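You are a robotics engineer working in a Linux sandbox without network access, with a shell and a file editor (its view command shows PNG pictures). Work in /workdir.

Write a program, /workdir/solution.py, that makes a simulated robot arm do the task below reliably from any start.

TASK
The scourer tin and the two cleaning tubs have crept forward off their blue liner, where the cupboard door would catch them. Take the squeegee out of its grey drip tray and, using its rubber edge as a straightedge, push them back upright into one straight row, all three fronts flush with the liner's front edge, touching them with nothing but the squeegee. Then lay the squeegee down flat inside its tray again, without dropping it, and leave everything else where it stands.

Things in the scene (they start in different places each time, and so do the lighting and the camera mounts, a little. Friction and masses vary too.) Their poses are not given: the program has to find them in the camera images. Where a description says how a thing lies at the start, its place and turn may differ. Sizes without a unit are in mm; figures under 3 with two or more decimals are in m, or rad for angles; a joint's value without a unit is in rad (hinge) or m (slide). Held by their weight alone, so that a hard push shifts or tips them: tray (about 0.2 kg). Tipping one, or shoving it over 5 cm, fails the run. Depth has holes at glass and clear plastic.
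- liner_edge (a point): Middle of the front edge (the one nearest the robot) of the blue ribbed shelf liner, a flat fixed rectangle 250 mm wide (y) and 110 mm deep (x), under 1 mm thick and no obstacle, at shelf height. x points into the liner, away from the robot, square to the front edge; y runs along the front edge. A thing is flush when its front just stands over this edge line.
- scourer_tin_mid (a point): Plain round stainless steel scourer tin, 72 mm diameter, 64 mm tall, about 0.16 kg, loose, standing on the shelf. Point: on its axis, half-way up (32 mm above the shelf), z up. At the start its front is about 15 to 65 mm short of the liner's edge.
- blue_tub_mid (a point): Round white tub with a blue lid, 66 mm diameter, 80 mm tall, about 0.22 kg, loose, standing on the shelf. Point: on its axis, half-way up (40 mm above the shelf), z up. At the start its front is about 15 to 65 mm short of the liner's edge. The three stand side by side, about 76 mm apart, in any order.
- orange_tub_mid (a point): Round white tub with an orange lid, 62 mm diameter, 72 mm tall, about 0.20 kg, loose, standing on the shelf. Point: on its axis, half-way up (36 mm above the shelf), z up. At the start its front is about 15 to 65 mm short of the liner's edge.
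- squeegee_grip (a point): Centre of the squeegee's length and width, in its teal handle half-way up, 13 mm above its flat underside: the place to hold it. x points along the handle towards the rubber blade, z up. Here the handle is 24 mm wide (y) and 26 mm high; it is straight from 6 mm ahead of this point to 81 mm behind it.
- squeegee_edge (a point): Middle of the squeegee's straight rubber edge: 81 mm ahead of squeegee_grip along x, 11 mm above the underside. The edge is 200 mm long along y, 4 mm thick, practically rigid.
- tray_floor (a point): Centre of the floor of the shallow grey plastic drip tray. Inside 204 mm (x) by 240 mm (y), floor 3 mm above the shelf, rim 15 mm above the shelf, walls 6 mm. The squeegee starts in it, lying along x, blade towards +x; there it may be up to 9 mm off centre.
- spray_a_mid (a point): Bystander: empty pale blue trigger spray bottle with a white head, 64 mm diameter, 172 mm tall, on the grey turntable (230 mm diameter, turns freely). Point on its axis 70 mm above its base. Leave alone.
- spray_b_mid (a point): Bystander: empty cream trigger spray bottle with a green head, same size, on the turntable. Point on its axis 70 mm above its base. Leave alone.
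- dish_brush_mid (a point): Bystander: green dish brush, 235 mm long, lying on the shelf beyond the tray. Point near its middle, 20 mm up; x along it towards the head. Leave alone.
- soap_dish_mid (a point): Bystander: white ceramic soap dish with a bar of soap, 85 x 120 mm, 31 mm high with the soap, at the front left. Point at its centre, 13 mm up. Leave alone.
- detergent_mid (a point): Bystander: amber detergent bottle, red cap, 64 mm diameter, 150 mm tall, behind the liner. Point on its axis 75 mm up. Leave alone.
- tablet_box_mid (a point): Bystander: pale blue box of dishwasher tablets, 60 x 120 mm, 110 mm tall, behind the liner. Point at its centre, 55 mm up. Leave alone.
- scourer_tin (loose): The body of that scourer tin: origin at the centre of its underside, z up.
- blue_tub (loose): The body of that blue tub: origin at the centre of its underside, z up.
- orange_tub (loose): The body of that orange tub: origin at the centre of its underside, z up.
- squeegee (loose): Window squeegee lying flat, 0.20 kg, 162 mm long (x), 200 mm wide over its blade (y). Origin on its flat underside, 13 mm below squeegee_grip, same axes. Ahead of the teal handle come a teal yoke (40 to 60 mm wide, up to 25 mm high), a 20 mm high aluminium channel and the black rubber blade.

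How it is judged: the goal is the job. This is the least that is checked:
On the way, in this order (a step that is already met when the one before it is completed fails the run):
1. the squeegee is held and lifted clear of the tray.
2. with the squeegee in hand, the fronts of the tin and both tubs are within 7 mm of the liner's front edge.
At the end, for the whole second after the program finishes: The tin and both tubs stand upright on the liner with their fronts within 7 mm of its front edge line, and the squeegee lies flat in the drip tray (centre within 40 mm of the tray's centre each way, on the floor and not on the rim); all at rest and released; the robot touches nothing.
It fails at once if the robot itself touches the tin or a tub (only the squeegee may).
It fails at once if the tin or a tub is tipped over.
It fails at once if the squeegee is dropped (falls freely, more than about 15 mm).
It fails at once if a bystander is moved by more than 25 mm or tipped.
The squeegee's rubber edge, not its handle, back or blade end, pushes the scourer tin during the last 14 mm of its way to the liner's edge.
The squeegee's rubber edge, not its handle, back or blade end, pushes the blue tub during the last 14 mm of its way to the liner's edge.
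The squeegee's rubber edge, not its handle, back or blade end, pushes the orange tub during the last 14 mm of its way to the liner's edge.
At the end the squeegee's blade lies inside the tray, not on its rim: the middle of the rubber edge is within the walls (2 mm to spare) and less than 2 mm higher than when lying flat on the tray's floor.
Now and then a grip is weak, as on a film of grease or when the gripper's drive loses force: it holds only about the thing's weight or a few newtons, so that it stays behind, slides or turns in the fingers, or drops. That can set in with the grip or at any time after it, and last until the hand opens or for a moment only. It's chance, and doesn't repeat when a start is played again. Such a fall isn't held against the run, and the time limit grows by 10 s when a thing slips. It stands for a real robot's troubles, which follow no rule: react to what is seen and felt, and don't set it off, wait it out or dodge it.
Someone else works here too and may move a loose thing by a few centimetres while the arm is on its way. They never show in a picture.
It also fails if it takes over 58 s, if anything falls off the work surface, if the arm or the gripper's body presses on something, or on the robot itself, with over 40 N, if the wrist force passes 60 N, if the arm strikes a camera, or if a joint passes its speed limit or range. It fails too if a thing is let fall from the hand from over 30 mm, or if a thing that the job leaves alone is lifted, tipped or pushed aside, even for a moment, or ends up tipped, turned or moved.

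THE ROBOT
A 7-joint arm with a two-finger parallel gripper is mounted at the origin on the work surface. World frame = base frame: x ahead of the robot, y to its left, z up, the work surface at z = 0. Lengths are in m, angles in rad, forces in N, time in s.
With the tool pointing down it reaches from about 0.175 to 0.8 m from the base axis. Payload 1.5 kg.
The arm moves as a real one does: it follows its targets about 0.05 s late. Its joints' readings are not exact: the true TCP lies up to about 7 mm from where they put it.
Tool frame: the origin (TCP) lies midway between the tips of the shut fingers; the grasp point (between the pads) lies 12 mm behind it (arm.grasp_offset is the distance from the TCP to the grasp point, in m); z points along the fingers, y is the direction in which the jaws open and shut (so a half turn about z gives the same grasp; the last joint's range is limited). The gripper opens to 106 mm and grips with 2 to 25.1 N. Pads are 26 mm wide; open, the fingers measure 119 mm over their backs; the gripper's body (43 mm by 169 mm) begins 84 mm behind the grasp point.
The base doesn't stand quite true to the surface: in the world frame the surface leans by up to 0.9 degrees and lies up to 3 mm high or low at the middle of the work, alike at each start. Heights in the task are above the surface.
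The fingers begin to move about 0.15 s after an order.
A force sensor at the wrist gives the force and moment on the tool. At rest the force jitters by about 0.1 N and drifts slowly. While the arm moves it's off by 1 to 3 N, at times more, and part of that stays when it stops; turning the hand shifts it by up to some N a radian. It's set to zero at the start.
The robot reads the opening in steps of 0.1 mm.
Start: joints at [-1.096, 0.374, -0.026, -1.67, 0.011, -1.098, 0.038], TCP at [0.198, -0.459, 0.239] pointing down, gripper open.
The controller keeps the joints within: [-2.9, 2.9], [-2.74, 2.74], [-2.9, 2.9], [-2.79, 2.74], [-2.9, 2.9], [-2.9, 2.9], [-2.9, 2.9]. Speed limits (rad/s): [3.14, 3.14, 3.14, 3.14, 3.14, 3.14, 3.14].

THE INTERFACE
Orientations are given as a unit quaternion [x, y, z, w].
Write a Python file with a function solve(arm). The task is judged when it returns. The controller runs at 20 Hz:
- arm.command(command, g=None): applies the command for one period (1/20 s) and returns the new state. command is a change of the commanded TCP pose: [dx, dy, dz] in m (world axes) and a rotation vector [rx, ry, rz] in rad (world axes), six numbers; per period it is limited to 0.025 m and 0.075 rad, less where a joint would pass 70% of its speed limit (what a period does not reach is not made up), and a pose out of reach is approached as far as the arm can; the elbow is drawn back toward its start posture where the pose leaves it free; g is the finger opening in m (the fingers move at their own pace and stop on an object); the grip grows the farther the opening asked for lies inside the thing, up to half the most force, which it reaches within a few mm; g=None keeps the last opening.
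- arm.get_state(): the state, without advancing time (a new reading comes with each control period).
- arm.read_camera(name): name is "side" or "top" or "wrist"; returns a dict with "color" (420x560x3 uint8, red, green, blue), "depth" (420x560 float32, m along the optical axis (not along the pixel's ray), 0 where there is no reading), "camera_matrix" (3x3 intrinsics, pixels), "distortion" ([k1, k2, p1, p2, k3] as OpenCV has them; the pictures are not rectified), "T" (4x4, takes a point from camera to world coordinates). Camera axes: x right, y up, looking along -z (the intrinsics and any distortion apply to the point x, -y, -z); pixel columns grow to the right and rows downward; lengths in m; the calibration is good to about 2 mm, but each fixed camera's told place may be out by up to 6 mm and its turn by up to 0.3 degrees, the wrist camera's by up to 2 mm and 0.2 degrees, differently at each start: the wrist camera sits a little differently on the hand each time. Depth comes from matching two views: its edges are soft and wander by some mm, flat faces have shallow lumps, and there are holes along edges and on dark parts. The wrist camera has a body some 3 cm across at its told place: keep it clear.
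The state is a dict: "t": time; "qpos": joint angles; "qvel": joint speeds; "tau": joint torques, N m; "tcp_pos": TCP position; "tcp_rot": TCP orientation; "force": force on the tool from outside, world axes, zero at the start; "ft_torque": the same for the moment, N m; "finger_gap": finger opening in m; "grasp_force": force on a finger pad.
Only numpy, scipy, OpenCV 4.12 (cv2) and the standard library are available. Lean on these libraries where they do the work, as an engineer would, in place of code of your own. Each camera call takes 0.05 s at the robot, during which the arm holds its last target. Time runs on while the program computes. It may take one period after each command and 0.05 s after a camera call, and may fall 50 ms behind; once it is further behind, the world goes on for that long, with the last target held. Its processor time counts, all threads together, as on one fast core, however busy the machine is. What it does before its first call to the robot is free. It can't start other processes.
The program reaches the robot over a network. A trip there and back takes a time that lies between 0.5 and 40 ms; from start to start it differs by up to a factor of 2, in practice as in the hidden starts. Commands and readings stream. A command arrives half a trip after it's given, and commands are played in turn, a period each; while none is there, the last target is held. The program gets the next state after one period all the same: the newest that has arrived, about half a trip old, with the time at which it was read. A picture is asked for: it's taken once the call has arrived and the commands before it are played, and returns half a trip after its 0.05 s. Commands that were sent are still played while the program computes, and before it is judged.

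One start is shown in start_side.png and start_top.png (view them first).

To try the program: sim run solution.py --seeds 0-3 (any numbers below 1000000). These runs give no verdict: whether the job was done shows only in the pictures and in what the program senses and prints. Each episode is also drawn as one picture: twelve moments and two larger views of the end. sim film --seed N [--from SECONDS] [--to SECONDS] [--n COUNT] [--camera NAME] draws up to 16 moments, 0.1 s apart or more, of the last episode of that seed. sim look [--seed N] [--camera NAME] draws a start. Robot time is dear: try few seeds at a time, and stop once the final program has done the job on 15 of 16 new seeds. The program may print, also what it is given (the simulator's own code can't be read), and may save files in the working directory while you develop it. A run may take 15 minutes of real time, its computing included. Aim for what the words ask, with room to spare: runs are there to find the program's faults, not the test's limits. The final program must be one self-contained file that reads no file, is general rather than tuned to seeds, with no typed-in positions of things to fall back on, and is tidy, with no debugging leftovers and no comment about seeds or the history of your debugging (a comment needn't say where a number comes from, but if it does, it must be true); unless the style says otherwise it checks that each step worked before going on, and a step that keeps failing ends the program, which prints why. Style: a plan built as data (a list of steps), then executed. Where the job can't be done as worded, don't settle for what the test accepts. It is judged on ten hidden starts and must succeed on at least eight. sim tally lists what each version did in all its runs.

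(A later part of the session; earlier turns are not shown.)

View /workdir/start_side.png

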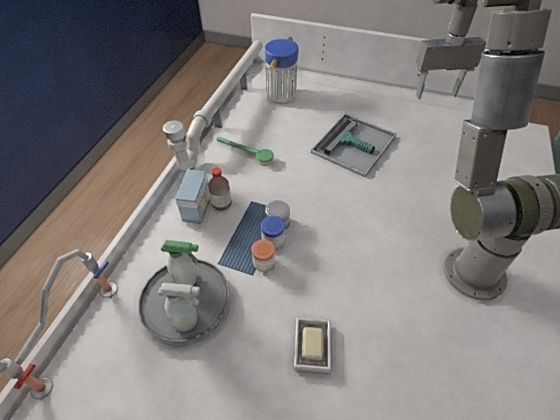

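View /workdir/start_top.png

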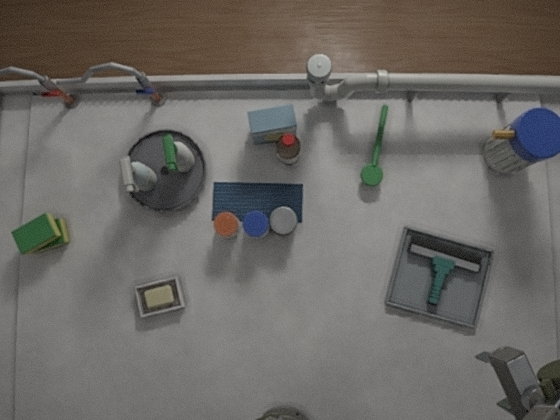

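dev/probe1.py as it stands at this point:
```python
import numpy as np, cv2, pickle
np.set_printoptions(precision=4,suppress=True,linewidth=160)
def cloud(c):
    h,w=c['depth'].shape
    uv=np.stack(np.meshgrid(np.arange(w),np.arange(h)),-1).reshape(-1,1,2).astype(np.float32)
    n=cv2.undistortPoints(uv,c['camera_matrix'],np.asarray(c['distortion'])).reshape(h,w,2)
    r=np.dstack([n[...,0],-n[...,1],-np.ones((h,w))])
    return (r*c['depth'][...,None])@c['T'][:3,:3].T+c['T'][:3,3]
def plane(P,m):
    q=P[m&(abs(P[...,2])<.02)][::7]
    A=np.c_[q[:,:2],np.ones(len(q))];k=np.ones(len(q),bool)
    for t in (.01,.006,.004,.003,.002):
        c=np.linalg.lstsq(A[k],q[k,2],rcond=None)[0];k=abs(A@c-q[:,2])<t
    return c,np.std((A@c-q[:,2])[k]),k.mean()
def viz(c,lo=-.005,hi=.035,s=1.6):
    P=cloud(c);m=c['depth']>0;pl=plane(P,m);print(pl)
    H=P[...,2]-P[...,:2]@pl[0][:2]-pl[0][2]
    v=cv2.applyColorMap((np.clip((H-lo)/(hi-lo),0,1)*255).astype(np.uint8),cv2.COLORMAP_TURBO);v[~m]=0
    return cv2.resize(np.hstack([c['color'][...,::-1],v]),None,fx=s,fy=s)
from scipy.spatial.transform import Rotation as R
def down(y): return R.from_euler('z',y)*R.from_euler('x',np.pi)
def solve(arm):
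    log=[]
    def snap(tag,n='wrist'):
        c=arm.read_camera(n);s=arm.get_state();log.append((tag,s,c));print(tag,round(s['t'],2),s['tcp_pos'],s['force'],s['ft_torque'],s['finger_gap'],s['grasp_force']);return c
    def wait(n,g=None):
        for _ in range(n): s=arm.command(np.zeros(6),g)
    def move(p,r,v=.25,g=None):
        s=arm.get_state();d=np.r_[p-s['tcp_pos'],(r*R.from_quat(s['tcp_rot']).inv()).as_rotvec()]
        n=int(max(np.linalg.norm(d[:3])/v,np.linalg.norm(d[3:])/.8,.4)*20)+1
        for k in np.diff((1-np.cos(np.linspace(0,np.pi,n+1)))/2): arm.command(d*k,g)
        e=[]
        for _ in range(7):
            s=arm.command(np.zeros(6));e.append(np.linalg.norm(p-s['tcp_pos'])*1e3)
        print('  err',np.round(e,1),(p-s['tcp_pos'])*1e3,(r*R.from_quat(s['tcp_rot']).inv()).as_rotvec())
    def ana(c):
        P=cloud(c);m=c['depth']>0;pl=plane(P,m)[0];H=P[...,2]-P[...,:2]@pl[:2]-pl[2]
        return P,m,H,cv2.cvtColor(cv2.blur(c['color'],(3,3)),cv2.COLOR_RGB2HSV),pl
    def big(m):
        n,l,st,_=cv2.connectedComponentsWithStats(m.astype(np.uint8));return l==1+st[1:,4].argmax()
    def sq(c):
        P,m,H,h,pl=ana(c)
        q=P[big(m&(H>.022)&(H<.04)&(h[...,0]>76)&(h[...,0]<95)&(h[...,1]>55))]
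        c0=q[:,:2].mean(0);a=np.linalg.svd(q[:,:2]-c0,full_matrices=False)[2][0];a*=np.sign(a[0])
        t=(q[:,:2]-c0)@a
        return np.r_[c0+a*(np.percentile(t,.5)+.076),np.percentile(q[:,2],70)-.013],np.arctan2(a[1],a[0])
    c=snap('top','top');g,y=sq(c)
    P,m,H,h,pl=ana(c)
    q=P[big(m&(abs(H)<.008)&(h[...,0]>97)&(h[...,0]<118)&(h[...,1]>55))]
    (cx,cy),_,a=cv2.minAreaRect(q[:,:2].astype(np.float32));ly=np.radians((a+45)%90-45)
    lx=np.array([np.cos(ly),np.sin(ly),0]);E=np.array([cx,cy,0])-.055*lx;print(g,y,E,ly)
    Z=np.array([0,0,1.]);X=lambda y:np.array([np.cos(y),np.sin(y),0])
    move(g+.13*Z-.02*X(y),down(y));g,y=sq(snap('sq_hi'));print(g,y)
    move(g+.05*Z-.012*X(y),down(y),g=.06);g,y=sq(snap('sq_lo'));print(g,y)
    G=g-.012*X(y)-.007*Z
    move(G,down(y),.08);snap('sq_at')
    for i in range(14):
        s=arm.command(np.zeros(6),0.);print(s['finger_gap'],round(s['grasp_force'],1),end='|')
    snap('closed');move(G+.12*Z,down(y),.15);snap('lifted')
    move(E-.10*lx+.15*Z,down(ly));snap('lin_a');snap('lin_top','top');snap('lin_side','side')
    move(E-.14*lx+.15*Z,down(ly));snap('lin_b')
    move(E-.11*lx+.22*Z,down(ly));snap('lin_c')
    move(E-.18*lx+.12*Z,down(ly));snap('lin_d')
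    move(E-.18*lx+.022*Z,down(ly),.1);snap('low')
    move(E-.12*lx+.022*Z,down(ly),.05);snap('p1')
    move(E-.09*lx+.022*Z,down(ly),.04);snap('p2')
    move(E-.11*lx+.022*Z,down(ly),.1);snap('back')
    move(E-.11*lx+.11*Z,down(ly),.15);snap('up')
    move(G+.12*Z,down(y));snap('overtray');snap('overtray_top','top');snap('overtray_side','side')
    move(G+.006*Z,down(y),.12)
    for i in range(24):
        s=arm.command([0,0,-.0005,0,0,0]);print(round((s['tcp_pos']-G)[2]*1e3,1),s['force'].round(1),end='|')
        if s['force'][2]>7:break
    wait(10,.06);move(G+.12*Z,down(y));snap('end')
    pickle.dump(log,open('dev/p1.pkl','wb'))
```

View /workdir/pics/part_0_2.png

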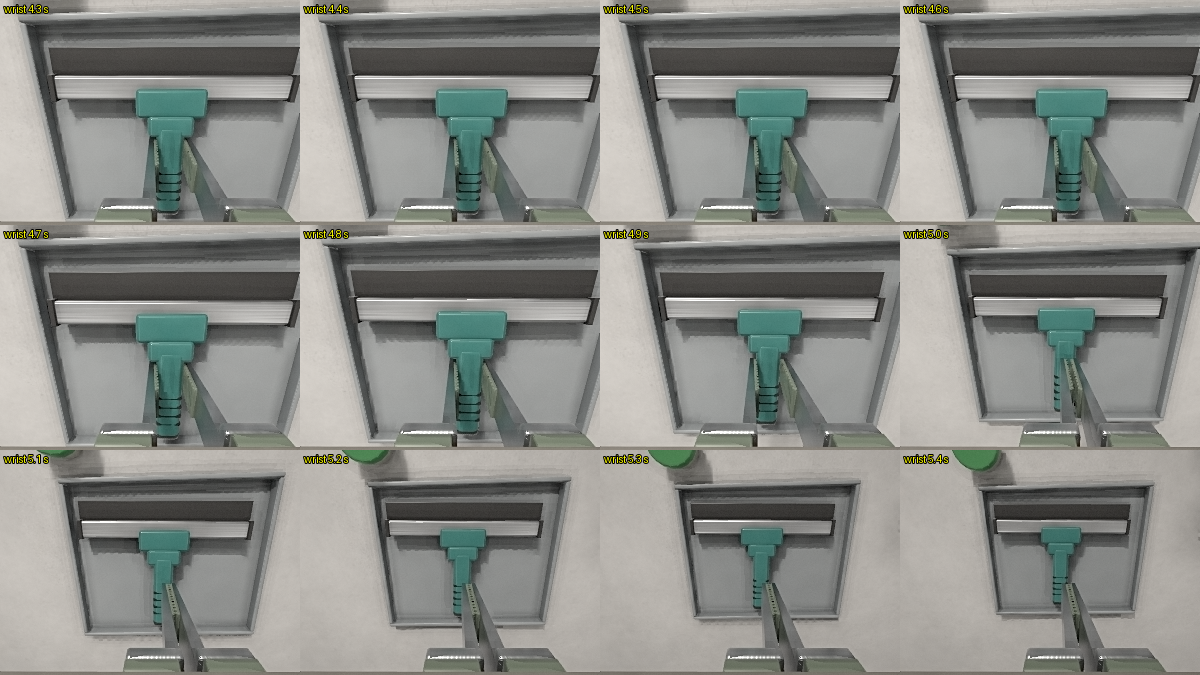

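```bash
cd /workdir; cat > solution.py <<'E'
"""Push a tin and two tubs flush with their liner, using a squeegee, and put it back.

The job is the list PLAN at the end of this file.  Poses are 4x4 matrices in the world
frame; lengths are in m, angles in rad, forces in N.
"""
from collections import Counter, namedtuple

import cv2
import numpy as np
from scipy.interpolate import BPoly
from scipy.optimize import least_squares
from scipy.spatial.transform import Rotation

# ---------------------------------------------------------------- the things

Container = namedtuple("Container", "name radius height")
CONTAINERS = (  # tallest first
    Container("blue tub", 0.033, 0.080),
    Container("orange tub", 0.031, 0.072),
    Container("scourer tin", 0.036, 0.064),
)
RADII = np.array([c.radius for c in CONTAINERS])

LINER_HALF = np.array([0.055, 0.125])      # liner frame: middle of the front edge
TRAY_INSIDE_HALF = np.array([0.102, 0.120])  # tray frame: its centre, at shelf height
TRAY_WALL, TRAY_FLOOR, TRAY_RIM = 0.006, 0.003, 0.015

# Squeegee frame: on the underside below the grip point, x towards the blade.
EDGE_X, BLADE_HALF, HANDLE_WIDTH, HANDLE_TOP, YOKE_FRONT = 0.081, 0.100, 0.024, 0.026, 0.047
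SQUEEGEE_BLOCKS = np.array([  # x from, x to, half width, top
    [-EDGE_X, 0.012, HANDLE_WIDTH / 2, HANDLE_TOP],  # handle
    [0.006, 0.024, 0.020, 0.025],                    # narrow part of the yoke
    [0.024, YOKE_FRONT, 0.030, 0.023],               # wide part of the yoke
    [0.039, 0.059, BLADE_HALF, 0.020],               # channel
    [0.050, EDGE_X, BLADE_HALF, 0.013],              # rubber
])
SQUEEGEE_CORNERS = np.array([[EDGE_X, BLADE_HALF, 0], [EDGE_X, -BLADE_HALF, 0], [-EDGE_X, 0, 0]])
RUBBER_EDGE = np.array([EDGE_X, 0.0, 0.011])

# ---------------------------------------------------------------- how the job is done

GRIP_X, GRIP_Z = -0.011, 0.0045  # TCP in the squeegee frame: pads clear of yoke and floor
OPEN, SHUT = 0.056, 0.0
LINER_VIEW_HEIGHT, SQUEEGEE_VIEW_HEIGHT, AIM_HEIGHT = 0.21, 0.12, 0.04
CARRY_HEIGHT, PUSH_HEIGHT = 0.040, 0.006  # squeegee's underside above the shelf
RUN_UP = 0.025           # rubber edge to the nearest container, before and after a stroke
LAST_BIT = 0.009         # a stroke pauses this far from the liner to measure what is left
BLADE_MARGIN = 0.010     # least distance of a contact from the blade's end
FLUSH = 0.005            # a front seen this close to the liner's edge is flush
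SLIP = 0.004             # a corner of the squeegee that moves this far in the hand has slipped
FAST, CARRY, SLOW, PUSH, CREEP = 0.30, 0.20, 0.08, 0.04, 0.012  # mean speeds, m/s
TURN_SPEED = 0.7         # rad/s
TOUCH_FORCE, BUMP_FORCE = 4.5, 18.0
PERIOD = 0.05
MAX_FAILURES, MAX_SLIPS = 3, 6


class StepFailed(Exception):
    """A step did not achieve what it is for."""


class GripFailed(StepFailed):
    """The squeegee has moved in the fingers or has left them."""


def require(condition, why):
    if not condition:
        raise StepFailed(why)


# ---------------------------------------------------------------- geometry

def pose(x=0.0, y=0.0, z=0.0, turn=(0.0, 0.0, 0.0)):
    result = np.eye(4)
    result[:3, :3] = Rotation.from_rotvec(turn).as_matrix()
    result[:3, 3] = x, y, z
    return result


HAND_DOWN = pose(turn=(np.pi, 0, 0))
GRIP = pose(GRIP_X, 0, GRIP_Z) @ HAND_DOWN
inv = np.linalg.inv


def to_world(frame, points):
    return points @ frame[:3, :3].T + frame[:3, 3]


def to_local(frame, points):
    return (points - frame[:3, 3]) @ frame[:3, :3]


def frame_from_axes(origin, x_hint, z_axis):
    z = z_axis / np.linalg.norm(z_axis)
    y = np.cross(z, x_hint)
    y /= np.linalg.norm(y)
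    result = np.eye(4)
    result[:3] = np.column_stack([np.cross(y, z), y, z, origin])
    return result


def laid_on(surface, frame):
    """The frame dropped onto the x-y plane of `surface` and levelled with it."""
    foot = to_world(surface, to_local(surface, frame[:3, 3]) * (1, 1, 0))
    return frame_from_axes(foot, frame[:3, 0], surface[:3, 2])


def twist(start, end):
    """Shift and rotation vector, in world axes, from one pose to another."""
    turn = Rotation.from_matrix(end[:3, :3] @ start[:3, :3].T).as_rotvec()
    return np.r_[end[:3, 3] - start[:3, 3], turn]


def squeegee_shift(a, b):
    """How far the squeegee's corners move at most between two poses."""
    shifts = to_world(a, SQUEEGEE_CORNERS) - to_world(b, SQUEEGEE_CORNERS)
    return np.linalg.norm(shifts, axis=1).max()


def signed_distance(*excess):
    """Distance to a box or cylinder, from how far a point lies outside each set of faces."""
    excess = np.array(excess)
    return np.linalg.norm(np.maximum(excess, 0), axis=0) + np.minimum(excess.max(axis=0), 0)


def rectangle_distance(xy, half):
    return signed_distance(*(np.abs(xy) - half).T)


def squeegee_distance(points):
    x, y, z = points.T[:, :, None]
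    back, front, half, top = SQUEEGEE_BLOCKS.T
    return signed_distance(np.maximum(back - x, x - front), np.abs(y) - half, z - top).min(axis=1)


ALONG_X, IN_PLACE, PLANAR, SPATIAL = [0], [0, 1], [0, 1, 5], [0, 1, 2, 3, 4, 5]


def fit_shape(points, distance, frame, freedoms, gates, least, what, above=-np.inf):
    """Move `frame` until the points lie on the shape; return it and the local inliers.

    Each round uses the points that are within its gate of the shape and higher than `above`.
    """
    def change(values):
        full = np.zeros(6)
        full[freedoms] = values
        return pose(*full[:3] / 1000, turn=full[3:] / 100)

    for gate in gates:
        local = to_local(frame, points)
        local = local[local[:, 2] > above]
        local = local[np.abs(distance(local)) < gate]
        require(len(local) >= least, f"cannot make out the {what}")
        sample = local[::len(local) // 1200 + 1]
        fit = least_squares(lambda v: 1000 * distance(to_local(change(v), sample)),
                            np.zeros(len(freedoms)), loss="soft_l1", f_scale=250 * gate,
                            ftol=1e-3, max_nfev=15)
        frame = frame @ change(fit.x)
    return frame, local


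# ---------------------------------------------------------------- seeing

def grown(mask, pixels):
    return cv2.dilate(mask.astype(np.uint8), np.ones((2 * pixels + 1,) * 2, np.uint8)) > 0


def blobs(mask, least):
    """The connected parts of a mask with at least `least` pixels, largest first."""
    _, labels, stats, _ = cv2.connectedComponentsWithStats(mask.astype(np.uint8))
    areas = stats[1:, cv2.CC_STAT_AREA]
    return [labels == i + 1 for i in np.argsort(-areas) if areas[i] >= least]


def pixel_rays(picture):
    """For each pixel, the point at unit depth in camera axes."""
    rows, columns = picture["depth"].shape
    pixels = np.dstack(np.meshgrid(np.arange(columns), np.arange(rows))).astype(np.float32)
    flat = cv2.undistortPoints(pixels.reshape(-1, 1, 2), np.asarray(picture["camera_matrix"]),
                               np.asarray(picture["distortion"])).reshape(rows, columns, 2)
    return np.dstack([flat[..., 0], -flat[..., 1], -np.ones((rows, columns))])


class View:
    """One picture as world points with white-balanced colours."""

    def __init__(self, picture, rays):
        camera = np.asarray(picture["T"])
        self.eye = camera[:3, 3]
        self.rays = rays @ camera[:3, :3].T
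        self.valid = picture["depth"] > 0
        self.points = self.eye + self.rays * picture["depth"][..., None]
        self.low = self.valid & (np.abs(self.points[..., 2]) < 0.03)
        require(self.low.sum() > 5000, "cannot see the shelf")
        colour = cv2.blur(picture["color"].astype(np.float32), (3, 3))
        colour /= np.median(colour[::4, ::4][self.low[::4, ::4]], axis=0)
        self.hue, self.saturation, self.value = cv2.split(cv2.cvtColor(colour, cv2.COLOR_RGB2HSV))

    def coloured(self, hue_from, hue_to):
        return (self.hue > hue_from) & (self.hue < hue_to) & (self.saturation > 0.22)

    def cloud(self, centre, radius, most=30000):
        """The points in a square around `centre`, thinned out to `most`."""
        near = (self.valid & (np.abs(self.points[..., 0] - centre[0]) < radius)
                & (np.abs(self.points[..., 1] - centre[1]) < radius))
        points = self.points[near]
        return points[::len(points) // most + 1]

    def heights(self, surface):
        return (self.points - surface[:3, 3]) @ surface[:3, 2]

    def on_surface(self, surface, mask):
        """Where the rays of the masked pixels meet the surface."""
        rays, normal = self.rays[mask], surface[:3, 2]
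        return self.eye + rays * ((surface[:3, 3] - self.eye) @ normal / (rays @ normal))[:, None]


def find_shelf(view, tray=None):
    """A frame whose x-y plane is the shelf as this view has it."""
    points = view.points[::5, ::5][view.low[::5, ::5]]
    if tray is not None:
        points = points[rectangle_distance(to_local(tray, points)[:, :2], TRAY_INSIDE_HALF) > 0.02]
    terms = np.c_[points[:, :2], np.ones(len(points))]
    keep = np.ones(len(points), bool)
    for gate in (0.012, 0.008, 0.005, 0.003, 0.002, 0.002):
        plane = np.linalg.lstsq(terms[keep], points[keep, 2], rcond=None)[0]
        keep = np.abs(terms @ plane - points[:, 2]) < gate
    require(keep.sum() > 300, "cannot make out the shelf")
    return frame_from_axes((0, 0, plane[2]), (1, 0, 0), np.r_[-plane[:2], 1])


def liner_outline(view, shelf):
    """The liner's pixels, and the points at which it borders on bare shelf."""
    raised = grown(view.valid & (np.abs(view.heights(shelf)) > 0.007), 2)
    blue = cv2.medianBlur(view.coloured(190, 245).astype(np.uint8), 5) > 0
    parts = blobs(blue & ~raised, 60)
    require(parts, "cannot see the liner")
    liner = np.any(parts, axis=0)
    bare = ~blue & ~raised
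    border = (liner & grown(bare, 1)) | (bare & grown(liner, 1))
    return parts[0], view.on_surface(shelf, border)


def liner_distance(points):
    return rectangle_distance(points[:, :2] - (LINER_HALF[0], 0), LINER_HALF)


def find_liner(view, shelf):
    """The liner's frame.  Its back and sides fix it while the containers hide its front."""
    area, border = liner_outline(view, shelf)
    points = view.on_surface(shelf, area)
    centre, _, degrees = cv2.minAreaRect(points[:, :2].astype(np.float32))
    guess = laid_on(shelf, pose(*centre, turn=(0, 0, np.radians((degrees + 45) % 90 - 45))))
    guess = guess @ pose(to_local(guess, points)[:, 0].max() - 2 * LINER_HALF[0])
    liner, outline = fit_shape(border, liner_distance, guess, PLANAR, (0.015, 0.006, 0.004),
                               100, "liner")
    require(np.ptp(outline[:, 1]) > 1.8 * LINER_HALF[1], "cannot see the liner's whole width")
    return liner


def find_liner_edge(view, liner):
    """The liner's frame, shifted along x onto the bits of front edge seen from close by."""
    _, border = liner_outline(view, liner)
    border = border[np.abs(to_local(liner, border)[:, 1]) < LINER_HALF[1] - 0.008]
    return fit_shape(border, lambda p: p[:, 0], liner, ALONG_X, (0.007, 0.003, 0.0015),
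                     30, "liner's front edge")[0]


def find_containers(view, liner):
    """The containers' axes (x, y in the liner's frame), told apart by the height of their tops."""
    cell, reach = 0.003, 0.18
    points = to_local(liner, view.cloud(liner[:3, 3], reach))
    points = points[(points[:, 2] > 0.035) & (points[:, 2] < 0.09)
                    & (points[:, 0] < 2 * LINER_HALF[0])]
    edges = np.arange(-reach, reach, cell)
    axes = []
    for name, radius, height in CONTAINERS:
        level = points[np.abs(points[:, 2] - height) < 0.004]
        filled = np.histogram2d(level[:, 0], level[:, 1], (edges, edges))[0] > 0
        disc = cv2.getStructuringElement(cv2.MORPH_ELLIPSE, (2 * round(radius / cell) + 1,) * 2)
        cover = cv2.filter2D(filled.astype(np.float32), -1, disc / disc.sum(),
                             borderType=cv2.BORDER_CONSTANT)
        require(cover.max() > 0.25, f"cannot see the {name} standing upright")
        guess = edges[list(np.unravel_index(cover.argmax(), cover.shape))] + cell / 2

        def distance(p):
            return signed_distance(np.hypot(p[:, 0], p[:, 1]) - radius, p[:, 2] - height)

        found, _ = fit_shape(points, distance, pose(*guess), IN_PLACE, (0.006, 0.004), 80, name)
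        axes.append(found[:2, 3])
        points = points[np.linalg.norm(points[:, :2] - axes[-1], axis=1) > radius + 0.003]
    return np.array(axes)


def find_squeegee(view):
    """The squeegee's frame, lying or held: from its teal parts, then from its whole shape."""
    parts = blobs(view.coloured(150, 190) & (view.value > 0.2), 60)
    require(parts, "cannot see the squeegee")
    teal = view.points[parts[0] & view.valid]
    require(len(teal) > 40, "no depth on the squeegee")
    middle = np.median(teal, axis=0)
    teal = view.points[np.any(parts, axis=0) & view.valid]
    teal = teal[np.linalg.norm(teal - middle, axis=1) < 0.1]
    centre = teal.mean(axis=0)
    axis = np.linalg.eigh(np.cov(teal.T))[1][:, -1]
    guess = frame_from_axes(centre, axis, np.array([0, 0, 1]) - axis[2] * axis)
    x, y, _ = to_local(guess, teal).T
    if x @ y ** 2 < 0:  # the wide end is the front
        guess = guess @ pose(turn=(0, 0, np.pi))
    x, _, z = to_local(guess, teal).T
    guess = guess @ pose(np.percentile(x, 99) - YOKE_FRONT, 0, np.percentile(z, 80) - HANDLE_TOP)
    found, seen = fit_shape(view.cloud(centre, 0.14), squeegee_distance, guess, SPATIAL,
                            (0.010, 0.005, 0.003), 300, "squeegee", above=0.009)
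    blade = seen[seen[:, 0] > YOKE_FRONT, 1]
    require(min((blade > 0.04).sum(), (blade < -0.04).sum()) > 0.05 * len(seen),
            "cannot make out the squeegee's blade")
    return found


def find_tray(view, guess, squeegee):
    """The tray's frame, from the top of its rim."""
    points = view.cloud(guess[:3, 3], 0.2, most=60000)
    points = points[np.abs(to_local(guess, points)[:, 2] - TRAY_RIM + 0.002) < 0.005]
    points = points[squeegee_distance(to_local(squeegee, points)) > 0.006]
    half = TRAY_INSIDE_HALF + TRAY_WALL / 2
    tray, rim = fit_shape(points, lambda p: rectangle_distance(p[:, :2], half), guess, PLANAR,
                          (0.04, 0.015, 0.006), 100, "tray")
    on_walls = (np.abs(rim[:, :2]) > half - TRAY_WALL).mean(axis=0)
    require(on_walls.min() > 0.1 and len(rim) > 0.5 * len(points), "cannot make out the tray's rim")
    return tray


# ---------------------------------------------------------------- moving

class Robot:
    """Smooth, force-guarded moves of the hand, and the cameras."""

    def __init__(self, arm):
        self.arm = arm
        self.state = arm.get_state()
        self.target = self.hand()
        self.rays = {}

    def hand(self):
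        turn = Rotation.from_quat(self.state["tcp_rot"]).as_rotvec()
        return pose(*self.state["tcp_pos"], turn=turn)

    def look(self, camera):
        picture = self.arm.read_camera(camera)
        self.state = self.arm.get_state()
        if camera not in self.rays:
            self.rays[camera] = pixel_rays(picture)
        return View(picture, self.rays[camera])

    def send(self, target, opening=None):
        self.state = self.arm.command(twist(self.target, target), opening)
        self.target = target

    def wait(self, periods, opening=None):
        for _ in range(periods):
            self.send(self.target, opening)

    def feels_handle(self):
        return (abs(self.state["finger_gap"] - HANDLE_WIDTH) < 0.004
                and self.state["grasp_force"] > 0.5)

    def travel(self, goal, speed, force_limit, via=(), holding=False):
        """Follow a line, or a Bezier curve shaped by `via`; False if a force stopped it."""
        start = self.target
        controls = np.array([start[:3, 3], *via, goal[:3, 3]])
        curve = BPoly(controls[:, None], [0, 1])
        length = np.linalg.norm(np.diff(curve(np.linspace(0, 1, 20)), axis=0), axis=1).sum()
        turn = twist(start, goal)[3:]
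        seconds = max(length / speed, np.linalg.norm(turn) / TURN_SPEED, 2 * np.sqrt(length), 0.2)
        phases = np.linspace(0, np.pi, int(seconds / PERIOD) + 2)[1:]
        rest_force = np.array(self.state["force"])
        for share in (1 - np.cos(phases)) / 2:
            target = pose(turn=share * turn) @ start
            target[:3, 3] = curve(share)
            self.send(target)
            if holding and not self.feels_handle():
                raise GripFailed("the squeegee has left the fingers")
            if np.linalg.norm(self.state["force"] - rest_force) > force_limit:
                self.send(self.hand())
                self.wait(2)
                return False
        return True

    def move(self, goal, speed, via=(), holding=False, force_limit=BUMP_FORCE, settle=4):
        require(self.travel(goal, speed, force_limit, via, holding), "met an unexpected force")
        self.wait(settle)

    def trim(self):
        """In free space, make up for whatever part of the commands the arm has lost."""
        for _ in range(4):
            error = twist(self.hand(), self.target)
            if np.linalg.norm(error[:3]) < 0.0015 and np.linalg.norm(error[3:]) < 0.005:
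                return
            self.state = self.arm.command(error)
            self.wait(5)
        require(np.linalg.norm(error[:3]) < 0.004, "the hand does not reach its target")


# ---------------------------------------------------------------- the steps

def next_stroke(axes):
    """The y of the blade's middle for the next stroke, in the liner's frame."""
    order = np.argsort(axes[:, 1])
    ys, fronts = axes[order, 1], (axes[:, 0] - RADII)[order]
    if ys[2] - ys[0] < 2 * (BLADE_HALF - BLADE_MARGIN):
        return (ys[0] + ys[2]) / 2
    # Too wide for one stroke: first the closer pair, passing the odd one by, then that one.
    odd, side = (0, -1) if ys[1] - ys[0] > ys[2] - ys[1] else (2, 1)
    if np.delete(fronts, odd).min() < -FLUSH:
        return ys[odd] - side * (RADII[order[odd]] + BLADE_MARGIN + BLADE_HALF)
    return (ys[odd] + ys[1]) / 2


def describe_fronts(axes):
    return ", ".join(f"{c.name} {1000 * (x - c.radius):+.1f} mm"
                     for c, x in zip(CONTAINERS, axes[:, 0]))


class Job:
    """What is known of the scene, and the steps.  A step raises StepFailed unless it worked."""

    def __init__(self, arm):
        self.robot = Robot(arm)
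        self.liner = self.tray = self.squeegee = None
        self.first_views = {}
        self.liner_for = {}   # the liner's frame as each fixed camera has it
        self.in_hand = None   # the squeegee's pose in the hand's frame while it is held
        self.as_gripped = None
        self.row_is_flush = False

    # -- helpers

    def shelf_under(self, frame):
        """The frame laid on the shelf, as measured at the tray or the liner, whichever is nearer."""
        surface = min((self.tray, self.liner), key=lambda s: np.linalg.norm(twist(s, frame)[:3]))
        return laid_on(surface, frame)

    def held_pose(self):
        return self.robot.target @ self.in_hand

    def is_at_row(self, squeegee):
        x, y, _ = to_local(self.liner, to_world(squeegee, RUBBER_EDGE))
        return x > -0.13 and abs(y) < LINER_HALF[1]

    def room_in_tray(self, squeegee):
        corners = to_local(self.tray, to_world(squeegee, SQUEEGEE_CORNERS))
        return -rectangle_distance(corners[:, :2], TRAY_INSIDE_HALF).max()

    def see_row(self, *cameras):
        """The containers' axes from the first of the fixed cameras that sees all three."""
        for camera in cameras[:-1]:
            try:
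                return self.see_row(camera)
            except StepFailed:
                continue
        return find_containers(self.robot.look(cameras[-1]), self.liner_for[cameras[-1]])

    def check_grip(self):
        """Measure the squeegee in the hand anew; return the wrist view used."""
        view = self.robot.look("wrist")
        try:
            self.squeegee = find_squeegee(view)
        except StepFailed as failure:
            raise GripFailed(str(failure)) from failure
        self.in_hand = inv(self.robot.hand()) @ self.squeegee
        slip = squeegee_shift(self.in_hand, self.as_gripped)
        if slip > SLIP:
            raise GripFailed(f"the squeegee has slipped by {1000 * slip:.0f} mm")
        return view

    def move_squeegee(self, goal, speed, via=()):
        self.robot.move(goal @ inv(self.in_hand), speed, via, holding=True)
        return self.check_grip()

    def carry(self, goal):
        """Carry the squeegee to above `goal`, swinging towards the base to miss the row."""
        goal = goal @ pose(z=CARRY_HEIGHT)
        raised = self.shelf_under(self.held_pose()) @ pose(z=CARRY_HEIGHT)
        if squeegee_shift(raised, self.held_pose()) > 0.01:
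            self.move_squeegee(raised, SLOW)
        ends = np.array([self.robot.target[:3, 3], (goal @ inv(self.in_hand))[:3, 3]])
        via = to_local(self.liner, ends)
        via[:, 0] = via[:, 0].min() - 0.1 * np.ptp(via[:, 1])
        return self.move_squeegee(goal, CARRY, to_world(self.liner, via))

    def stroke_start(self, axes):
        return self.liner @ pose((axes[:, 0] - RADII).min() - RUN_UP - EDGE_X, next_stroke(axes))

    def lower_and_release(self):
        """Lower the hand until the squeegee (or a fingertip) is felt to rest, then open it."""
        robot = self.robot
        height = twist(self.shelf_under(robot.target), robot.target)[2]
        step = pose(z=-CREEP * PERIOD)
        rest_force = robot.state["force"][2]
        for _ in range(int((height + 0.006) / (CREEP * PERIOD))):
            robot.send(step @ robot.target)
            if robot.state["force"][2] - rest_force > TOUCH_FORCE:
                break
        else:
            raise StepFailed("felt nothing to lay the squeegee on")
        robot.send(inv(step) @ inv(step) @ robot.target)
        self.release()

    def release(self):
        self.robot.wait(9, OPEN)
        require(self.robot.state["finger_gap"] > OPEN - 0.015, "the fingers do not open")
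        self.in_hand = None

    def view_squeegee_from_above(self):
        robot = self.robot
        height = twist(self.shelf_under(robot.target), robot.target)[2]
        if height < AIM_HEIGHT:
            robot.move(pose(z=AIM_HEIGHT - height) @ robot.target, FAST, settle=0)
        robot.wait(1, OPEN)
        robot.move(self.shelf_under(self.squeegee) @ pose(z=SQUEEGEE_VIEW_HEIGHT) @ GRIP, FAST)
        robot.trim()
        view = robot.look("wrist")
        try:
            self.squeegee = find_squeegee(view)
        except StepFailed:
            self.squeegee = find_squeegee(robot.look("side"))  # where to look next time
            raise
        if self.room_in_tray(self.squeegee) > -0.05:
            shelf = find_shelf(view, self.tray)
            self.tray = find_tray(view, laid_on(shelf, self.tray), self.squeegee)

    # -- steps

    def survey(self):
        self.first_views = {camera: self.robot.look(camera) for camera in ("top", "side")}
        top = self.first_views["top"]
        shelf = find_shelf(top)
        self.liner = find_liner(top, shelf)
        self.squeegee = find_squeegee(top)
        self.tray = find_tray(top, laid_on(shelf, self.squeegee), self.squeegee)

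    def measure_liner(self):
        """Find the liner with the wrist camera, and tie the fixed cameras to it by the row."""
        self.robot.move(self.liner @ pose(-0.04, 0, LINER_VIEW_HEIGHT) @ HAND_DOWN, FAST)
        self.robot.trim()
        view = self.robot.look("wrist")
        self.liner = find_liner(view, find_shelf(view))
        axes = find_containers(view, self.liner)
        print("fronts at the start:", describe_fronts(axes))
        for camera, first_view in self.first_views.items():
            liner = laid_on(find_shelf(first_view), self.liner)
            offset = np.median(find_containers(first_view, liner) - axes, axis=0)
            self.liner_for[camera] = liner @ pose(*offset)

    def reach_for_handle(self):
        robot = self.robot
        self.view_squeegee_from_above()
        for height, speed, force_limit in ((AIM_HEIGHT, FAST, BUMP_FORCE), (0, PUSH, TOUCH_FORCE)):
            require(self.squeegee[2, 2] > 0.9 and self.squeegee[0, 0] > -0.3,
                    "the squeegee lies so that it cannot be taken")
            aim = self.squeegee
            robot.move(aim @ pose(z=height) @ GRIP, speed, force_limit=force_limit)
            self.squeegee = find_squeegee(robot.look("wrist"))
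            require(squeegee_shift(aim, self.squeegee) < 0.006, "the squeegee has been moved")

    def grip_handle(self):
        robot = self.robot
        robot.wait(10, SHUT)
        self.in_hand = self.as_gripped = inv(robot.hand()) @ self.squeegee
        if not robot.feels_handle():
            raise GripFailed("the fingers have not shut on the handle")
        self.squeegee = find_squeegee(robot.look("wrist"))
        self.in_hand = self.as_gripped = inv(robot.hand()) @ self.squeegee

    def lift(self):
        back = 0.012 if self.is_at_row(self.squeegee) else 0.0
        self.move_squeegee(self.shelf_under(self.squeegee) @ pose(-back, 0, CARRY_HEIGHT), SLOW)

    def carry_to_row(self):
        self.carry(self.stroke_start(self.see_row("side", "top")) @ pose(-RUN_UP))

    def push_row(self):
        """One stroke, up to the liner's edge, and back off again."""
        start = self.stroke_start(self.see_row("side", "top")) @ pose(z=PUSH_HEIGHT)
        self.move_squeegee(start, SLOW)
        now = self.stroke_start(self.see_row("side", "top")) @ pose(z=PUSH_HEIGHT)
        require(abs((inv(start) @ now)[1, 3]) < 0.005, "the row has been changed")
        flush = pose(-EDGE_X, (inv(self.liner) @ start)[1, 3], PUSH_HEIGHT)
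        view = self.move_squeegee(self.liner @ flush @ pose(-LAST_BIT), PUSH)
        # Rubber and liner are in one picture here, so the arm's and camera's errors cancel.
        try:
            liner = find_liner_edge(view, self.liner)
        except StepFailed as failure:
            print(f"{failure}: going by the liner's back and sides")
            liner = self.liner
        rest = liner @ flush @ inv(self.squeegee)
        self.move_squeegee(rest @ self.held_pose(), CREEP)
        self.move_squeegee(self.held_pose() @ pose(-RUN_UP), SLOW)

    def check_row(self, cameras=("side", "top")):
        axes = self.see_row(*cameras)
        self.row_is_flush = bool(np.abs(axes[:, 0] - RADII).max() < FLUSH
                                 and np.abs(axes[:, 1]).max() < LINER_HALF[1])
        require(self.row_is_flush, "the row is not flush on the liner: " + describe_fronts(axes))
        print("fronts now:", describe_fronts(axes))

    def carry_to_tray(self):
        view = self.carry(self.tray)
        self.tray = find_tray(view, self.tray, self.squeegee)
        require(self.room_in_tray(self.squeegee) > 0.01, "the squeegee is not over the tray")

    def lay_down(self):
        self.move_squeegee(self.tray @ pose(z=TRAY_FLOOR + 0.005), SLOW)
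        self.lower_and_release()

    def check_tray(self):
        self.view_squeegee_from_above()
        room = self.room_in_tray(self.squeegee)
        heights = to_local(self.tray, to_world(self.squeegee, SQUEEGEE_CORNERS))[:, 2]
        require(room > 0.003 and heights.max() < TRAY_FLOOR + 0.004,
                "the squeegee does not lie flat inside the tray")
        print(f"the squeegee lies in the tray, {1000 * room:.0f} mm from the nearest wall")

    def check_row_again(self):
        self.check_row(("top", "side"))

    def give_up_grip(self):
        """After a slip: set the squeegee down where it is, so that it can be taken afresh."""
        robot = self.robot
        robot.wait(3)
        if robot.feels_handle() and self.is_at_row(self.held_pose()):
            robot.move(pose(*(-0.012 * self.liner[:3, 0])) @ robot.target, SLOW)
        self.squeegee = robot.target @ inv(GRIP)
        if robot.state["grasp_force"] > 0.5:
            self.lower_and_release()
        else:
            self.release()


# ---------------------------------------------------------------- the plan

# `back_to` names the step to go on from when this one fails (default: itself).
# A step `for_row` is skipped once the row is flush.
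Step = namedtuple("Step", "name action back_to for_row", defaults=(None, False))

PLAN = [
    Step("survey the shelf", Job.survey),
    Step("measure the liner", Job.measure_liner),
    Step("reach for the handle", Job.reach_for_handle),
    Step("grip the handle", Job.grip_handle),
    Step("lift the squeegee", Job.lift),
    Step("carry it to the row", Job.carry_to_row, for_row=True),
    Step("push the row", Job.push_row, for_row=True),
    Step("check the row", Job.check_row, back_to="push the row", for_row=True),
    Step("carry it to the tray", Job.carry_to_tray),
    Step("lay it down", Job.lay_down, back_to="carry it to the tray"),
    Step("check the tray", Job.check_tray, back_to="reach for the handle"),
    Step("check the row again", Job.check_row_again, back_to="reach for the handle"),
]
AFTER_SLIP = Step("set the squeegee down", Job.give_up_grip)
PUT_AWAY = [step for step in PLAN if step.action in (Job.carry_to_tray, Job.lay_down)]


def plan_from(name):
    return PLAN[[step.name for step in PLAN].index(name):]


def execute(job):
    """Work through the plan; return None, or the reason for giving up."""
    todo, failures, slips = list(PLAN), Counter(), 0
    while todo:
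        step = todo.pop(0)
        if step.for_row and job.row_is_flush:
            continue
        try:
            step.action(job)
        except GripFailed as failure:
            print(f"{step.name}: {failure}")
            slips += 1
            if slips >= MAX_SLIPS:
                return f"the grip keeps failing: {failure}"
            todo = [AFTER_SLIP] + plan_from("reach for the handle")
        except StepFailed as failure:
            print(f"{step.name}: {failure}")
            failures[step.name] += 1
            if failures[step.name] >= MAX_FAILURES:
                return f"'{step.name}' keeps failing: {failure}"
            todo = plan_from(step.back_to) if step.back_to else [step] + todo
    return None


def solve(arm):
    job = Job(arm)
    reason = execute(job)
    if reason is None:
        print("done")
        return
    print("giving up:", reason)
    if job.in_hand is not None:
        try:
            for step in PUT_AWAY:
                step.action(job)
        except StepFailed as failure:
            print("could not put the squeegee away:", failure)
E
cat > dev/off.py <<'E'
import sys,time,pickle;sys.path.insert(0,'/workdir')
from solution import *
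np.set_printoptions(precision=1,suppress=True,linewidth=170)
def V(c): return View(c,pixel_rays(c))
def f(T): return np.r_[T[:3,3]*1e3,Rotation.from_matrix(T[:3,:3]).as_euler('xyz',degrees=True)].round(2).tolist()
def H(s): return pose(*s['tcp_pos'],turn=Rotation.from_quat(s['tcp_rot']).as_rotvec())
def proj(c,P):
    q=to_local(c['T'],np.asarray(P,float))*(1,-1,-1)
    return cv2.projectPoints(q,np.zeros(3),np.zeros(3),c['camera_matrix'],np.asarray(c['distortion']))[0][:,0]
def draw(im,c,T,pts,s,col=(0,0,255)):
    pts=np.array(pts,float);pts=np.vstack([np.linspace(a,b,12) for a,b in zip(pts,np.roll(pts,-1,0))])
    cv2.polylines(im,[(((proj(c,to_world(T,pts))+.5)*s-.5)*16).astype(np.int32)],True,col,1,cv2.LINE_AA,4)
def drawsq(im,c,T,s):
    for a,b,h,z in SQUEEGEE_BLOCKS: draw(im,c,T,[(a,h,z),(b,h,z),(b,-h,z),(a,-h,z)],s)
def big(c,s): return cv2.resize(c['color'][...,::-1].copy(),None,fx=s,fy=s,interpolation=cv2.INTER_CUBIC)
E
cd dev; cat > t1.py <<'E'
from off import *
L={t:(s,c) for t,s,c in pickle.load(open('p1.pkl','rb'))}
s,d=pickle.load(open('p0.pkl','rb'))
for n in d:L['0'+n]=(s,d[n])
for t in ('top','lin_side','sq_hi','sq_lo','sq_at','closed','lifted','0top','0side','0wrist'):
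    t0=time.process_time();v=V(L[t][1]);t1=time.process_time();q=find_squeegee(v);t2=time.process_time()
    try: sh=find_shelf(v,q) if t not in('sq_at','closed') else sh; tr=f(find_tray(v,laid_on(sh,q),q))
    except StepFailed as e: tr=e
    print(t,f(q),tr,round(t1-t0,2),round(t2-t1,2))
for ts in (('top','overtray_top','overtray_side','lin_c','lin_a'),('0top','0side')):
  v=V(L[ts[0]][1]);li=find_liner(v,find_shelf(v));print(f(li))
  for t in ts:
    v=V(L[t][1]);print(t,(find_containers(v,laid_on(find_shelf(v),li))*1e3).ravel())
c=L['closed'][1];im=big(c,2.5);drawsq(im,c,find_squeegee(V(c)),2.5);cv2.imwrite('../m.png',im)
E
OMP_NUM_THREADS=1 OPENBLAS_NUM_THREADS=1 python3 t1.py
```

View /workdir/m.png

```text
top [503.12, -382.06, 14.76, -0.53, -1.03, -10.32] [503.68, -386.62, 12.22, -0.58, -0.71, -9.86] 0.06 0.02
lin_side [508.89, -376.07, 5.95, -0.01, -0.53, -10.98] [506.89, -383.86, 3.0, -0.53, -0.76, -9.59] 0.04 0.02
sq_hi [502.33, -387.41, 12.33, -0.86, -1.38, -11.01] [501.66, -393.26, 9.5, -0.87, -1.25, -9.96] 0.03 0.03
sq_lo [501.69, -387.32, 11.83, -0.91, -1.4, -11.04] [501.14, -392.39, 8.99, -0.89, -1.26, -10.22] 0.03 0.03
sq_at [501.31, -387.1, 11.54, -0.87, -1.39, -11.13] [499.86, -394.36, 9.0, -0.89, -1.26, -10.26] 0.03 0.04
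closed [501.43, -386.06, 11.62, -0.89, -1.33, -11.23] [499.54, -394.3, 8.99, -0.89, -1.26, -10.36] 0.02 0.04
lifted [502.06, -386.07, 12.14, -0.84, -1.37, -11.38] [501.72, -393.06, 9.3, -0.9, -1.26, -9.97] 0.02 0.03
0top [408.36, -381.22, -0.14, -0.68, 0.29, -9.23] [407.16, -388.01, -3.2, -0.42, -0.41, -10.39] 0.02 0.02
0side [409.39, -387.47, 3.6, 0.14, -1.28, -4.44] [412.06, -398.94, 0.02, -0.75, -0.48, -9.95] 0.02 0.03
0wrist [417.86, -393.11, 11.64, -1.09, -1.3, -10.14] [415.23, -401.61, 8.77, -1.02, -1.17, -11.27] 0.03 0.03
[652.86, 32.21, 8.83, -0.62, -0.69, -7.72]
top [ -2.5  77.1   3.1 -77.7  -9.6  -0.6]
overtray_top [ -2.   77.7   2.8 -77.9  -9.9  -0.4]
overtray_side [ -3.   79.5   5.9 -73.1  -8.    2.5]
lin_c [ -3.1  74.    2.6 -78.8  -9.4  -2.9]
lin_a [ -2.9  73.7   2.7 -79.  -10.2  -3.7]
[642.97, 43.25, -5.49, -0.55, -0.23, 9.25]
0top [-11.9  82.1  -0.8   1.1  -8.6 -73.9]
0side [ -7.2  67.1   4.8 -13.2  -6.5 -84.9]
```

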